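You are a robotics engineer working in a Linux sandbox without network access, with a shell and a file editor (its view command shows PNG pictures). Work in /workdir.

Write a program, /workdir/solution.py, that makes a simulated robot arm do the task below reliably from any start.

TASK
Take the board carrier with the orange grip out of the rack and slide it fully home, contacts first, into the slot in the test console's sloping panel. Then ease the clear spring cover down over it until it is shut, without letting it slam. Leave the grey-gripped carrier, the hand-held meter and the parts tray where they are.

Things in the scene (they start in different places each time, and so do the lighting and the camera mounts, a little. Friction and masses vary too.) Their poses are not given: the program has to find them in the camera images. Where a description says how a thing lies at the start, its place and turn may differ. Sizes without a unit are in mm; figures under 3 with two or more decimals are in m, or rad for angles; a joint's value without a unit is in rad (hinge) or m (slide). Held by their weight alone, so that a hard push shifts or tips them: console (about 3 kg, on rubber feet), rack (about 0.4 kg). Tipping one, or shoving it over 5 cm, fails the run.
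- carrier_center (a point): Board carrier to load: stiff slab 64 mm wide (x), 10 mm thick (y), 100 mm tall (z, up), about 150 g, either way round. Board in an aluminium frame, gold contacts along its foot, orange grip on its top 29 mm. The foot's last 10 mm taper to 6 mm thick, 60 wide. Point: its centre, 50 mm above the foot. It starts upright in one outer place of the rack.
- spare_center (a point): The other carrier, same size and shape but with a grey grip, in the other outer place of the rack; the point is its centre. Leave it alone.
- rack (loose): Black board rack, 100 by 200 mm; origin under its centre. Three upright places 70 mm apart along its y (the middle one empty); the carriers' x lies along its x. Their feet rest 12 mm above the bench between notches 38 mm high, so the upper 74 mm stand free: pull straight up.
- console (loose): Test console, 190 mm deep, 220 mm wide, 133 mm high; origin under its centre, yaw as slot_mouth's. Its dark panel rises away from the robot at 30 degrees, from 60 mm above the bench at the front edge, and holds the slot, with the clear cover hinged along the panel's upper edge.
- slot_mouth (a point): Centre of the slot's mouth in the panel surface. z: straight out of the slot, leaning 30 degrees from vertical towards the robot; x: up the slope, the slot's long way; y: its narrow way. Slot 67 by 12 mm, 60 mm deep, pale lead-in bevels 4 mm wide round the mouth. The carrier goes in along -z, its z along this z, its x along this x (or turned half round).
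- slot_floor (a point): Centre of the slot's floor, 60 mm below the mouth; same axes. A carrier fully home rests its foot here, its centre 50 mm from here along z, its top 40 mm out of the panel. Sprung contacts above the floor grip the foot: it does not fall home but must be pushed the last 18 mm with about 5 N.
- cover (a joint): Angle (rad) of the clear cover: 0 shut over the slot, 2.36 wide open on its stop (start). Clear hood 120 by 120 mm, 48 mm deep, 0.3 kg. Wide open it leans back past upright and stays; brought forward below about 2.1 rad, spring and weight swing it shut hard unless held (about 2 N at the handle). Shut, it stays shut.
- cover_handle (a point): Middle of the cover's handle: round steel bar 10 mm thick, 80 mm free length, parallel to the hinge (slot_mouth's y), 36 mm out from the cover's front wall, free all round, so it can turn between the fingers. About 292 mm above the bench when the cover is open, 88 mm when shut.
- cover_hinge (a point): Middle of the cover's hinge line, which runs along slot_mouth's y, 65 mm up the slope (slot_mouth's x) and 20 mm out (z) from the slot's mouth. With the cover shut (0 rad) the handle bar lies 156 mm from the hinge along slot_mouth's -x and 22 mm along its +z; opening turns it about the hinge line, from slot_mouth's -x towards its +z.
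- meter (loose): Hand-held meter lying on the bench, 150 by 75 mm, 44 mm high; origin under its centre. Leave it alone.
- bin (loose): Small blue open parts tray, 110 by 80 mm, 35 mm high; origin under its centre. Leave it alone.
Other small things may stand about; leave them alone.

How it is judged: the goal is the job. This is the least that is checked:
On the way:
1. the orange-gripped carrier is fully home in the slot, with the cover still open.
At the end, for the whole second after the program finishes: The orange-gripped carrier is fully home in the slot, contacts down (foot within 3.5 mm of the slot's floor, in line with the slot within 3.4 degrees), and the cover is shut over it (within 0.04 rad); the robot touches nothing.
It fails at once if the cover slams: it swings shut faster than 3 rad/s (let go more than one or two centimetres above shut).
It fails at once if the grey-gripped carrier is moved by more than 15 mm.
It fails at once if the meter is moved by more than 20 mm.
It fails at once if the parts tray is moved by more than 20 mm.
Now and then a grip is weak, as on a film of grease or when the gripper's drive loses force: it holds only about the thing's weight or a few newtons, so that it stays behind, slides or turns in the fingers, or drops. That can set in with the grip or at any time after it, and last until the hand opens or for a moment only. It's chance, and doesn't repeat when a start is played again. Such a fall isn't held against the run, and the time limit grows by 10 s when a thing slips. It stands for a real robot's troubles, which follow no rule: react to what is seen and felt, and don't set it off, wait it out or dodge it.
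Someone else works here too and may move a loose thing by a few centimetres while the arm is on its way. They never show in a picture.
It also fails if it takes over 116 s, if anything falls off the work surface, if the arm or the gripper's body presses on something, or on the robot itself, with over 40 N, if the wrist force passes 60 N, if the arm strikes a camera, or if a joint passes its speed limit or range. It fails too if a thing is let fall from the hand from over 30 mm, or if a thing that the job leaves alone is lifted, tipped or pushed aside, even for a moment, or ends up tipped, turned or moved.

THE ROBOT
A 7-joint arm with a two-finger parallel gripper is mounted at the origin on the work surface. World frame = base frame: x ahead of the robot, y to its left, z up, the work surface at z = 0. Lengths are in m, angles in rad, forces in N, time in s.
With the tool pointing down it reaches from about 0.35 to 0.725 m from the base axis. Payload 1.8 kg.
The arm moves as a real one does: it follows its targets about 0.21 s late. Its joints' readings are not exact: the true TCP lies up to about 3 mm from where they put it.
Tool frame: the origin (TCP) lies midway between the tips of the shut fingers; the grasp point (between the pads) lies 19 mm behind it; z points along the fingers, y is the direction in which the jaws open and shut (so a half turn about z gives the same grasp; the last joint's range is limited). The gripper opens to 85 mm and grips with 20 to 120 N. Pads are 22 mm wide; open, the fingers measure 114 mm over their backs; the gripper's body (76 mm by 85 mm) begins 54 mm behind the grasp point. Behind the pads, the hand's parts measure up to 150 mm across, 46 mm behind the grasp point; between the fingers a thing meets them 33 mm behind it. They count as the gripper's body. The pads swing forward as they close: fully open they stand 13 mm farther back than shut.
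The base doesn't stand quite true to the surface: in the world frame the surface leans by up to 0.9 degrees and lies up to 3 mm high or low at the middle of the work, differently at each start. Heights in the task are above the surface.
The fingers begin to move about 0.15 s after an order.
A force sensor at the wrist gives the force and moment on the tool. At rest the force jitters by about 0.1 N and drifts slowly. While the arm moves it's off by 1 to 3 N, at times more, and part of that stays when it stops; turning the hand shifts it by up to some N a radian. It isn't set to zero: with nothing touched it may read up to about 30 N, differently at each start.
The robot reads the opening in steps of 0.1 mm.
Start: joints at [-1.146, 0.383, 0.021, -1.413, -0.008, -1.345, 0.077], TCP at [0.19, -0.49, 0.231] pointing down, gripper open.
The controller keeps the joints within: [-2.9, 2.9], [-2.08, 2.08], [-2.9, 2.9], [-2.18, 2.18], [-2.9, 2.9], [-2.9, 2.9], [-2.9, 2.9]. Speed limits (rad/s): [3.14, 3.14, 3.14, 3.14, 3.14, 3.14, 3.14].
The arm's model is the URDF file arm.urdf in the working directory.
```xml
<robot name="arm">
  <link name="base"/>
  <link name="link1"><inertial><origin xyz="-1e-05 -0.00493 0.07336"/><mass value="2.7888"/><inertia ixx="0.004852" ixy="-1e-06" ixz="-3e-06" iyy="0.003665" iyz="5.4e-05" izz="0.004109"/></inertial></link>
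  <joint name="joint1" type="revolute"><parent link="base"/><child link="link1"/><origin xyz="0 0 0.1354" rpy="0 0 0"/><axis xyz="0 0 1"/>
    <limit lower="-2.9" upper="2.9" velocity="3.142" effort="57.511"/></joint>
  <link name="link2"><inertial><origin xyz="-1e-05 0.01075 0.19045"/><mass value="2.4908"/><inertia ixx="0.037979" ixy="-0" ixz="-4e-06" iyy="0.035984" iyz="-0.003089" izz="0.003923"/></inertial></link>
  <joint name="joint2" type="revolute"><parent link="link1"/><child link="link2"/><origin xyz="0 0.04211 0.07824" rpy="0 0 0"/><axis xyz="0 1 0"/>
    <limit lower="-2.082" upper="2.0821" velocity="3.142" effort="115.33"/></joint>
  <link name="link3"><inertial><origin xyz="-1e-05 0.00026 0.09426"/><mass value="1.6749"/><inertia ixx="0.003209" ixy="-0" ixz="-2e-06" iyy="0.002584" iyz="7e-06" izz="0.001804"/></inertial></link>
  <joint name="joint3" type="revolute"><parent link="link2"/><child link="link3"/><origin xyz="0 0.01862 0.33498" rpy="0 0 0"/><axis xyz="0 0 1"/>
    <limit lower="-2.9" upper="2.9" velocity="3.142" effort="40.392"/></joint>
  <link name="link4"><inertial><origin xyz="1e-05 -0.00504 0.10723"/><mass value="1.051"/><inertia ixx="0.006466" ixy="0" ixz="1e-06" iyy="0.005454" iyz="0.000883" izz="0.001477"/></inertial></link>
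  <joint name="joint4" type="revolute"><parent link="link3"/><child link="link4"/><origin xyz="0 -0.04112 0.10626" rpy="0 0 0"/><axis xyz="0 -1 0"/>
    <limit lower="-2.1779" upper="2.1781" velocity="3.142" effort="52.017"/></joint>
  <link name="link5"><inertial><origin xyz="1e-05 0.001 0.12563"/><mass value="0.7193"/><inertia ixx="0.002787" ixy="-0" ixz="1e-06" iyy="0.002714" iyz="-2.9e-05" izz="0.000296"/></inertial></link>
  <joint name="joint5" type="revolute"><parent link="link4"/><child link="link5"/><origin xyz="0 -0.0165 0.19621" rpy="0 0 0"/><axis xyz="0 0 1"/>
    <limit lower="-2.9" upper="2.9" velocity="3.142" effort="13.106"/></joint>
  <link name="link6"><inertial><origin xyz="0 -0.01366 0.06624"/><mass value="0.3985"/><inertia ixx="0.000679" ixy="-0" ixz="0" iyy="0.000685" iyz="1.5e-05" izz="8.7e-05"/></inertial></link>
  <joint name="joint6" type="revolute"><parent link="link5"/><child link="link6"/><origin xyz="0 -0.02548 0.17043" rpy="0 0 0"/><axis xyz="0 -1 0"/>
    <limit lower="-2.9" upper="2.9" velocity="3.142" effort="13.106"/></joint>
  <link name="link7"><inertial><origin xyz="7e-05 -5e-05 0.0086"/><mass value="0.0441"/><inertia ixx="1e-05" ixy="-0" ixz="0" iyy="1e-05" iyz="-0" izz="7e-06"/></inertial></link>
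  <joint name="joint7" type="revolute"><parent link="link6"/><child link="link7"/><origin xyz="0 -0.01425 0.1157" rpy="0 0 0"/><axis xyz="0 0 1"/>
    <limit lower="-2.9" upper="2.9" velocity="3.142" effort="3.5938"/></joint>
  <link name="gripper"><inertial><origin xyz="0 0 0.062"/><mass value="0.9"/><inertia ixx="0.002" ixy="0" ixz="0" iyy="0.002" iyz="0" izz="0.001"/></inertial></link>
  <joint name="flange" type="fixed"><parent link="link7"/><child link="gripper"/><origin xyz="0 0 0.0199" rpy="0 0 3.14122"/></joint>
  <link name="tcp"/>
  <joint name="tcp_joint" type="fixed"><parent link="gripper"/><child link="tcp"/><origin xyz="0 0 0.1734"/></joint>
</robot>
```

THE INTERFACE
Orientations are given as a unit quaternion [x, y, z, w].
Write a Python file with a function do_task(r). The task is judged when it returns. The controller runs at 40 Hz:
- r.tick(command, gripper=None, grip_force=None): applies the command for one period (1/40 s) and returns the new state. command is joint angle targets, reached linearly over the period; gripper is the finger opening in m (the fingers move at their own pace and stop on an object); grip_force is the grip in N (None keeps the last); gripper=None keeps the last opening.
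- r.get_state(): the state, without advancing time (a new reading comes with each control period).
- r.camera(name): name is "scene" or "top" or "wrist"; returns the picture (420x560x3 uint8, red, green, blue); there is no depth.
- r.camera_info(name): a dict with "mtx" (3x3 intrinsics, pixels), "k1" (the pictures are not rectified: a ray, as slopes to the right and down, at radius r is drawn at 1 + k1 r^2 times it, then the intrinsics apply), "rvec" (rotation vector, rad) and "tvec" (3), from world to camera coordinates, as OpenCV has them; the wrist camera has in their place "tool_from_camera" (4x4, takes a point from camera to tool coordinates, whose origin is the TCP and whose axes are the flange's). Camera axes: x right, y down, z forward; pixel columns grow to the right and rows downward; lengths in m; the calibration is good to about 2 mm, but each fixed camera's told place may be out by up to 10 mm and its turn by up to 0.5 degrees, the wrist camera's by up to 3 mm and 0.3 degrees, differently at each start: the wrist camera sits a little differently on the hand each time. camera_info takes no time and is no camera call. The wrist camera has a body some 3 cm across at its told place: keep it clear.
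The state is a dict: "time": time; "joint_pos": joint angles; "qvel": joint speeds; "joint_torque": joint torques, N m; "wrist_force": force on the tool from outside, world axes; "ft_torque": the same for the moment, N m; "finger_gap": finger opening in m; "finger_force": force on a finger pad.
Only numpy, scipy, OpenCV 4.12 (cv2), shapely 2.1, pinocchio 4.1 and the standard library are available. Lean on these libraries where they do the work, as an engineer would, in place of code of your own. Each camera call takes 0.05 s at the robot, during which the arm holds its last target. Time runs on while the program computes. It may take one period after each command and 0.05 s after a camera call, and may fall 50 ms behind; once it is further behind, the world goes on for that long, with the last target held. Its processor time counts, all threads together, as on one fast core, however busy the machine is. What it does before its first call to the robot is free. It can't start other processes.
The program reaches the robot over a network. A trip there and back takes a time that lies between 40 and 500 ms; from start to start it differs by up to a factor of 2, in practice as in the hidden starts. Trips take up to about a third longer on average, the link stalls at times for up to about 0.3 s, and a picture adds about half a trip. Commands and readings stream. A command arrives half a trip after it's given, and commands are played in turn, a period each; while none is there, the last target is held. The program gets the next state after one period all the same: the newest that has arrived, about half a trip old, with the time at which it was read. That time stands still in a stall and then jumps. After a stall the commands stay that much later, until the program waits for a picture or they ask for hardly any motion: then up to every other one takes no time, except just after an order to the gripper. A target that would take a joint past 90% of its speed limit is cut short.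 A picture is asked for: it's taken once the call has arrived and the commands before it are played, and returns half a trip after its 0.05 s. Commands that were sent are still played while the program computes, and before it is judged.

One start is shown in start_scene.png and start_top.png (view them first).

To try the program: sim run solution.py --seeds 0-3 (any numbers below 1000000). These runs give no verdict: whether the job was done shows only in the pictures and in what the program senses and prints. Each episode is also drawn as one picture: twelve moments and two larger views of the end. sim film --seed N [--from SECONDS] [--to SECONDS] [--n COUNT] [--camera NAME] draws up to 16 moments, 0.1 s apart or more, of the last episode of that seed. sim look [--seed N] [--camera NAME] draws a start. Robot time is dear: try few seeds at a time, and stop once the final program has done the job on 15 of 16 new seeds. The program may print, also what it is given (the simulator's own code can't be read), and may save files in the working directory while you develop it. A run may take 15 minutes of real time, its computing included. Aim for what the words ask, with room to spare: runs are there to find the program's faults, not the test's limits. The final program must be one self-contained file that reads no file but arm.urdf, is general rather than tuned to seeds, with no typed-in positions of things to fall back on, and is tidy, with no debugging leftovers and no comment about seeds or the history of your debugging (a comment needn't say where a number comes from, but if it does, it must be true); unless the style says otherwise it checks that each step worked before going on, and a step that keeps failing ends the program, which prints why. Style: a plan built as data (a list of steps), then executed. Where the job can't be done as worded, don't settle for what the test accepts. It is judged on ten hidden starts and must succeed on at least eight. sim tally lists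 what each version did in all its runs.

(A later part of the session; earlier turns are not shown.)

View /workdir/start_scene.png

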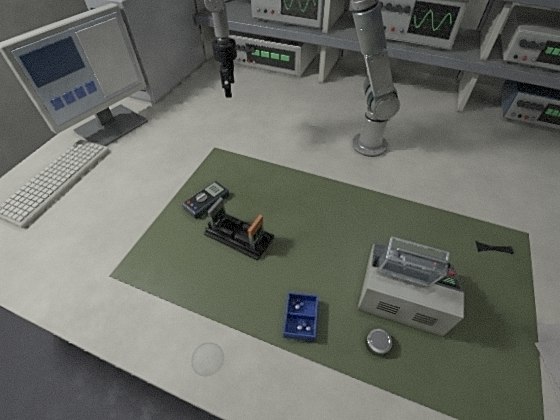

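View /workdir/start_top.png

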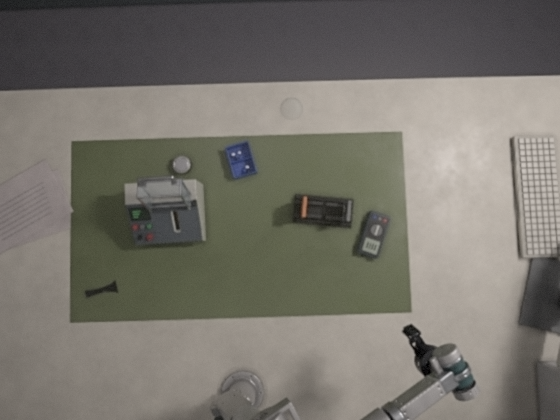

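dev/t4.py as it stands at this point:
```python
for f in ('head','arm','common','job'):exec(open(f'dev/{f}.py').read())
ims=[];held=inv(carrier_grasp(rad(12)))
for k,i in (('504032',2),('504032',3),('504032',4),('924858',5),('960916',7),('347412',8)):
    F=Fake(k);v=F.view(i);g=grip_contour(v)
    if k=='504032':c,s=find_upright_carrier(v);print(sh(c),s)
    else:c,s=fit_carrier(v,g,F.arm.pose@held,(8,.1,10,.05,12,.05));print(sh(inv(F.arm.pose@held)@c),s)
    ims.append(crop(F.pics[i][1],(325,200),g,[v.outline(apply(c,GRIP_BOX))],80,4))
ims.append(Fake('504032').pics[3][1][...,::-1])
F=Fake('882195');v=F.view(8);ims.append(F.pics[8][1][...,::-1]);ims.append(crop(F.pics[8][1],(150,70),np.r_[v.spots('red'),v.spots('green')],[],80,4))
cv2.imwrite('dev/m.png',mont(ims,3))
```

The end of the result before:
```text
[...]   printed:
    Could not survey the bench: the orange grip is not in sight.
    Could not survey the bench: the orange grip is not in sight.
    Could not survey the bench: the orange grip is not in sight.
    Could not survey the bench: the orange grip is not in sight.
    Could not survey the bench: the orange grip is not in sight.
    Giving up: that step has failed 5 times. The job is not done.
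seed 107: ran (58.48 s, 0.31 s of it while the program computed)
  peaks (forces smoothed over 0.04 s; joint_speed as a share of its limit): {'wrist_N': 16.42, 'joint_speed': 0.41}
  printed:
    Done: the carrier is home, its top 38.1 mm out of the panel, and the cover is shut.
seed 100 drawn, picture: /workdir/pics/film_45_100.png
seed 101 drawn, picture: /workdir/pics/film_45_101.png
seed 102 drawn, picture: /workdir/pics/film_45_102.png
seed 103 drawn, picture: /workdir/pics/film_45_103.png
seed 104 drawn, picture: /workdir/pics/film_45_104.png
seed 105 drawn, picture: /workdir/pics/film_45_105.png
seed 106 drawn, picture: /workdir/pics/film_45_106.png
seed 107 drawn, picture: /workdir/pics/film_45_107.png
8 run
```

```bash
cd /workdir; mkdir -p dev/top; for s in $(seq 100 107) $(seq 200 299); do f=$(sim look --seed $s --camera top | awk '{print $2}'); mv $f dev/top/$s.png; done; for i in $(seq 1 8) $(seq 11 34); do cp pics/look_$i.png dev/top/l$i.png; done; ls dev/top | wc -l
cat > dev/t7.py <<'E'
for f in ('head','arm','common','job'):exec(open(f'dev/{f}.py').read())
F=Fake('897877');ims=[];p=F.pics[1]
for f in sorted(glob.glob('dev/top/*')):
    im=cv2.imread(f);F.pics[1]=(p[0],im[...,::-1],p[2],p[3]);v=F.view(1)
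    try: S=search_slot(v,.0975);c,_=find_upright_carrier(v)
    except StepFailed as e:print(f,e);ims.append(cv2.resize(im[150:300,100:400],None,fx=3,fy=3,interpolation=cv2.INTER_NEAREST))
cv2.imwrite('dev/m.png',mont(ims[:8],2))
E
python3 dev/t7.py
```

View /workdir/dev/m.png

```bash
cd /workdir; sim film --seed 101 --from 28 --to 39 --n 16 --camera wrist
```

```text
140
dev/top/100.png nothing in sight matches the console's panel
dev/top/103.png the console's panel is not in sight
dev/top/106.png the orange grip is not in sight
dev/top/229.png the console's panel is not in sight
dev/top/247.png nothing in sight matches the console's panel
dev/top/294.png the console's panel is not in sight
dev/top/295.png the orange grip is not in sight
dev/top/l13.png the console's panel is not in sight
```

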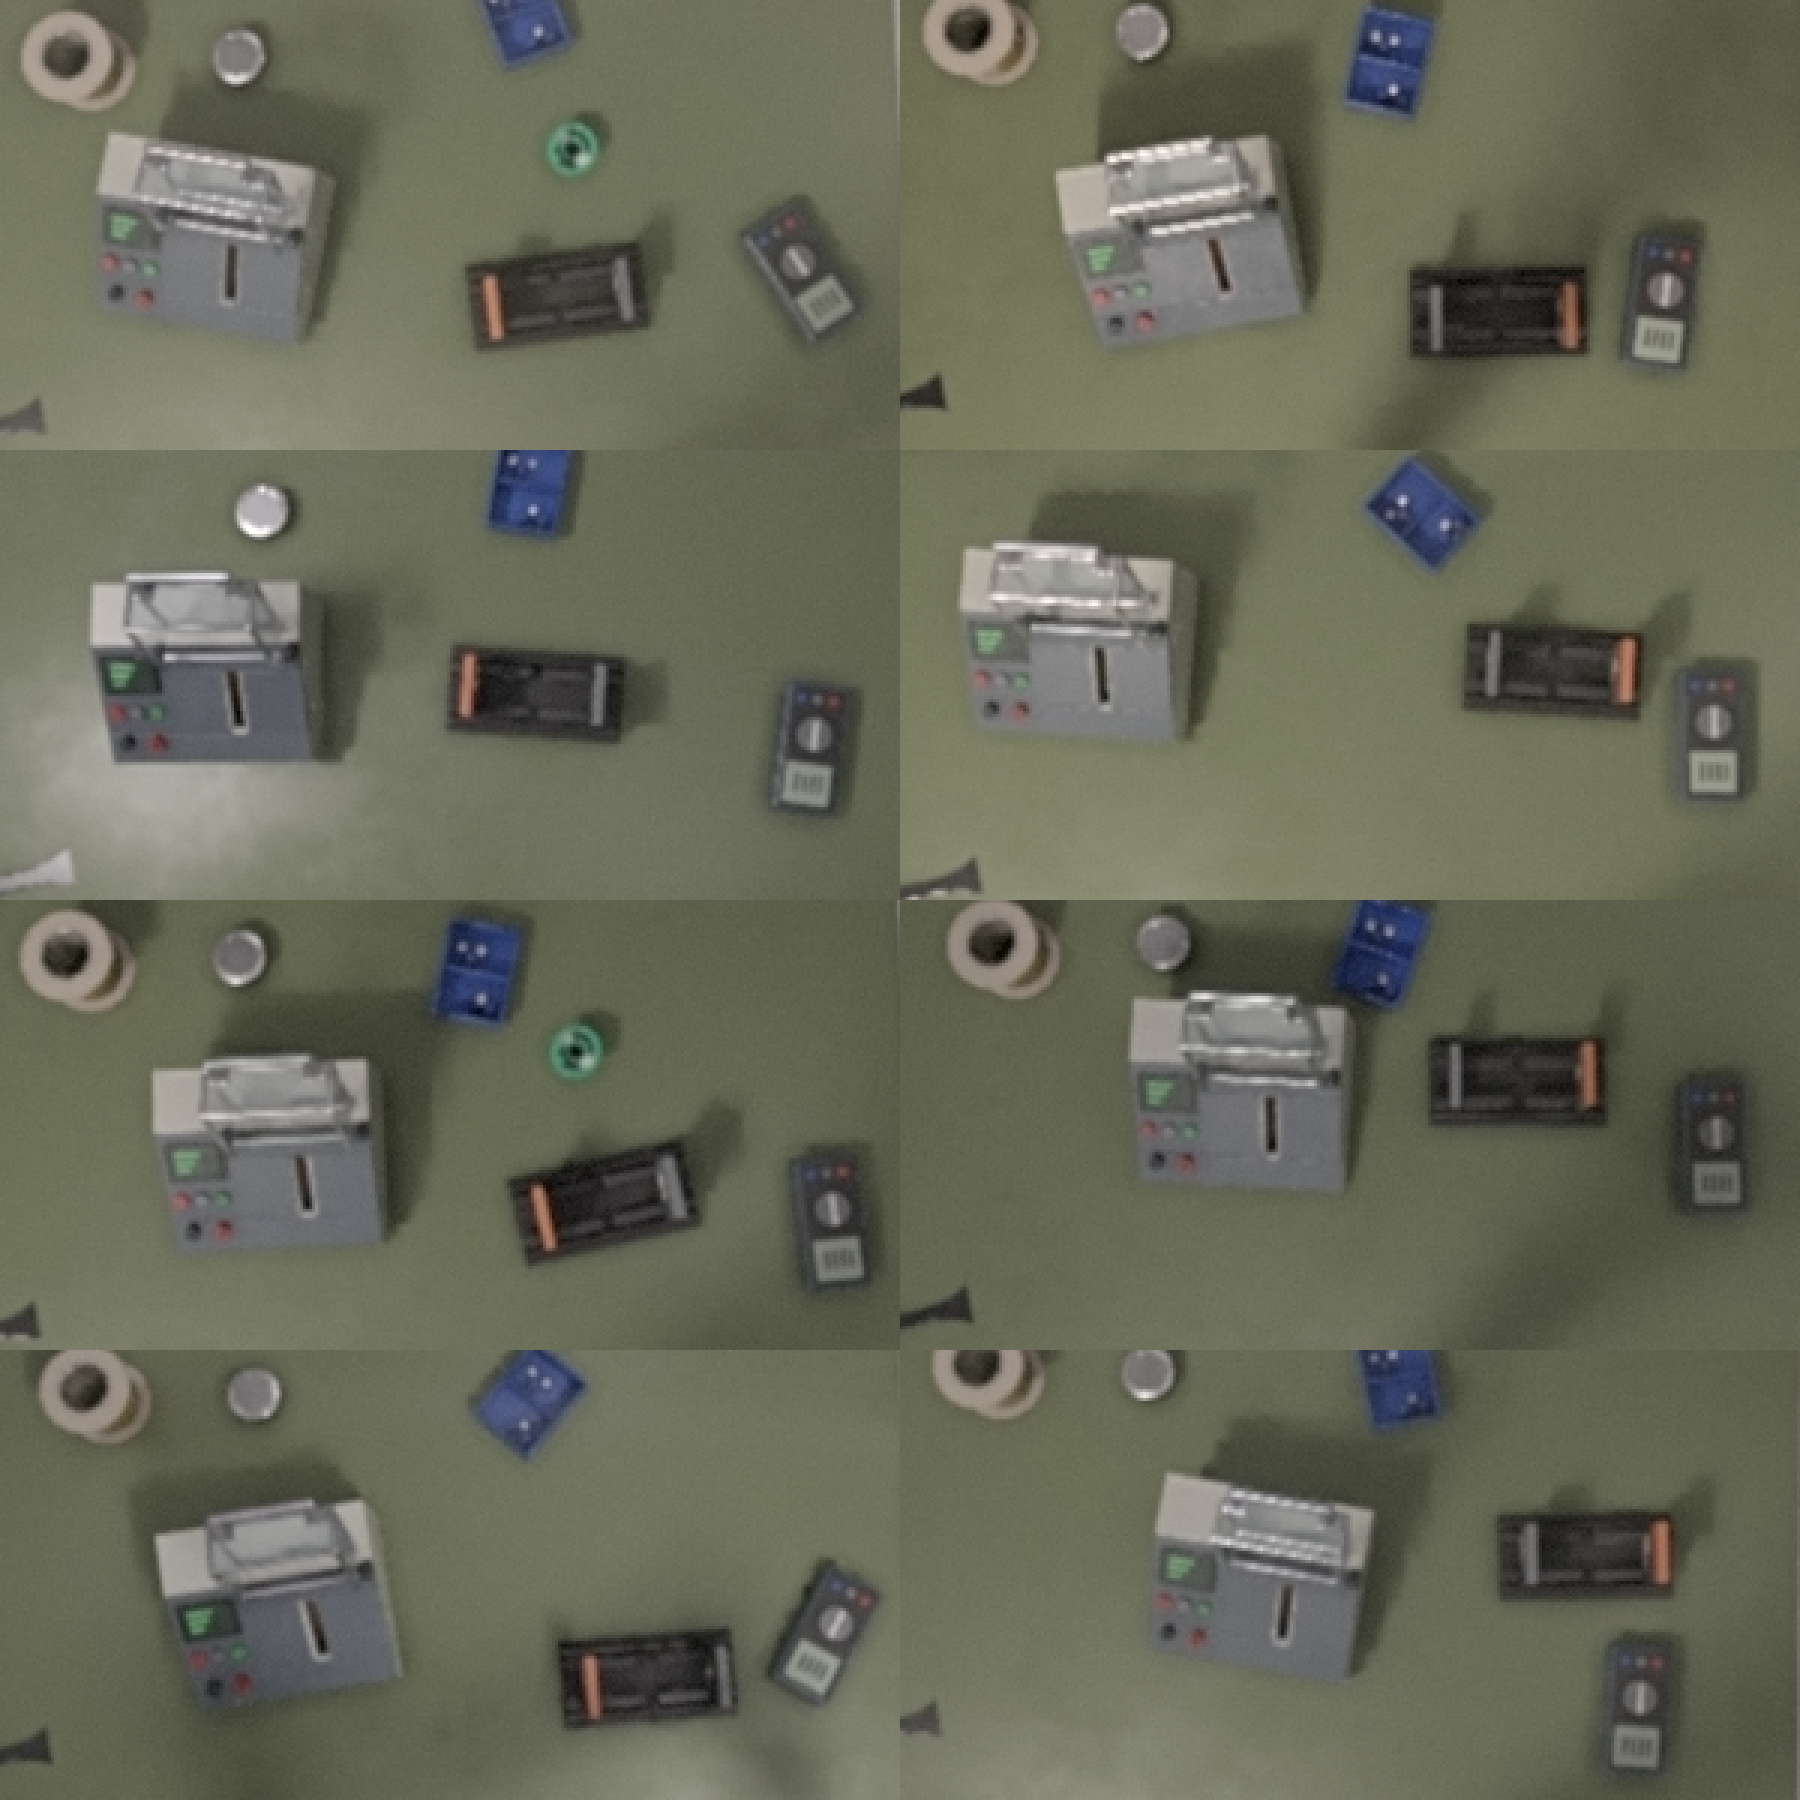

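```text
picture: /workdir/pics/part_0_101.png
```

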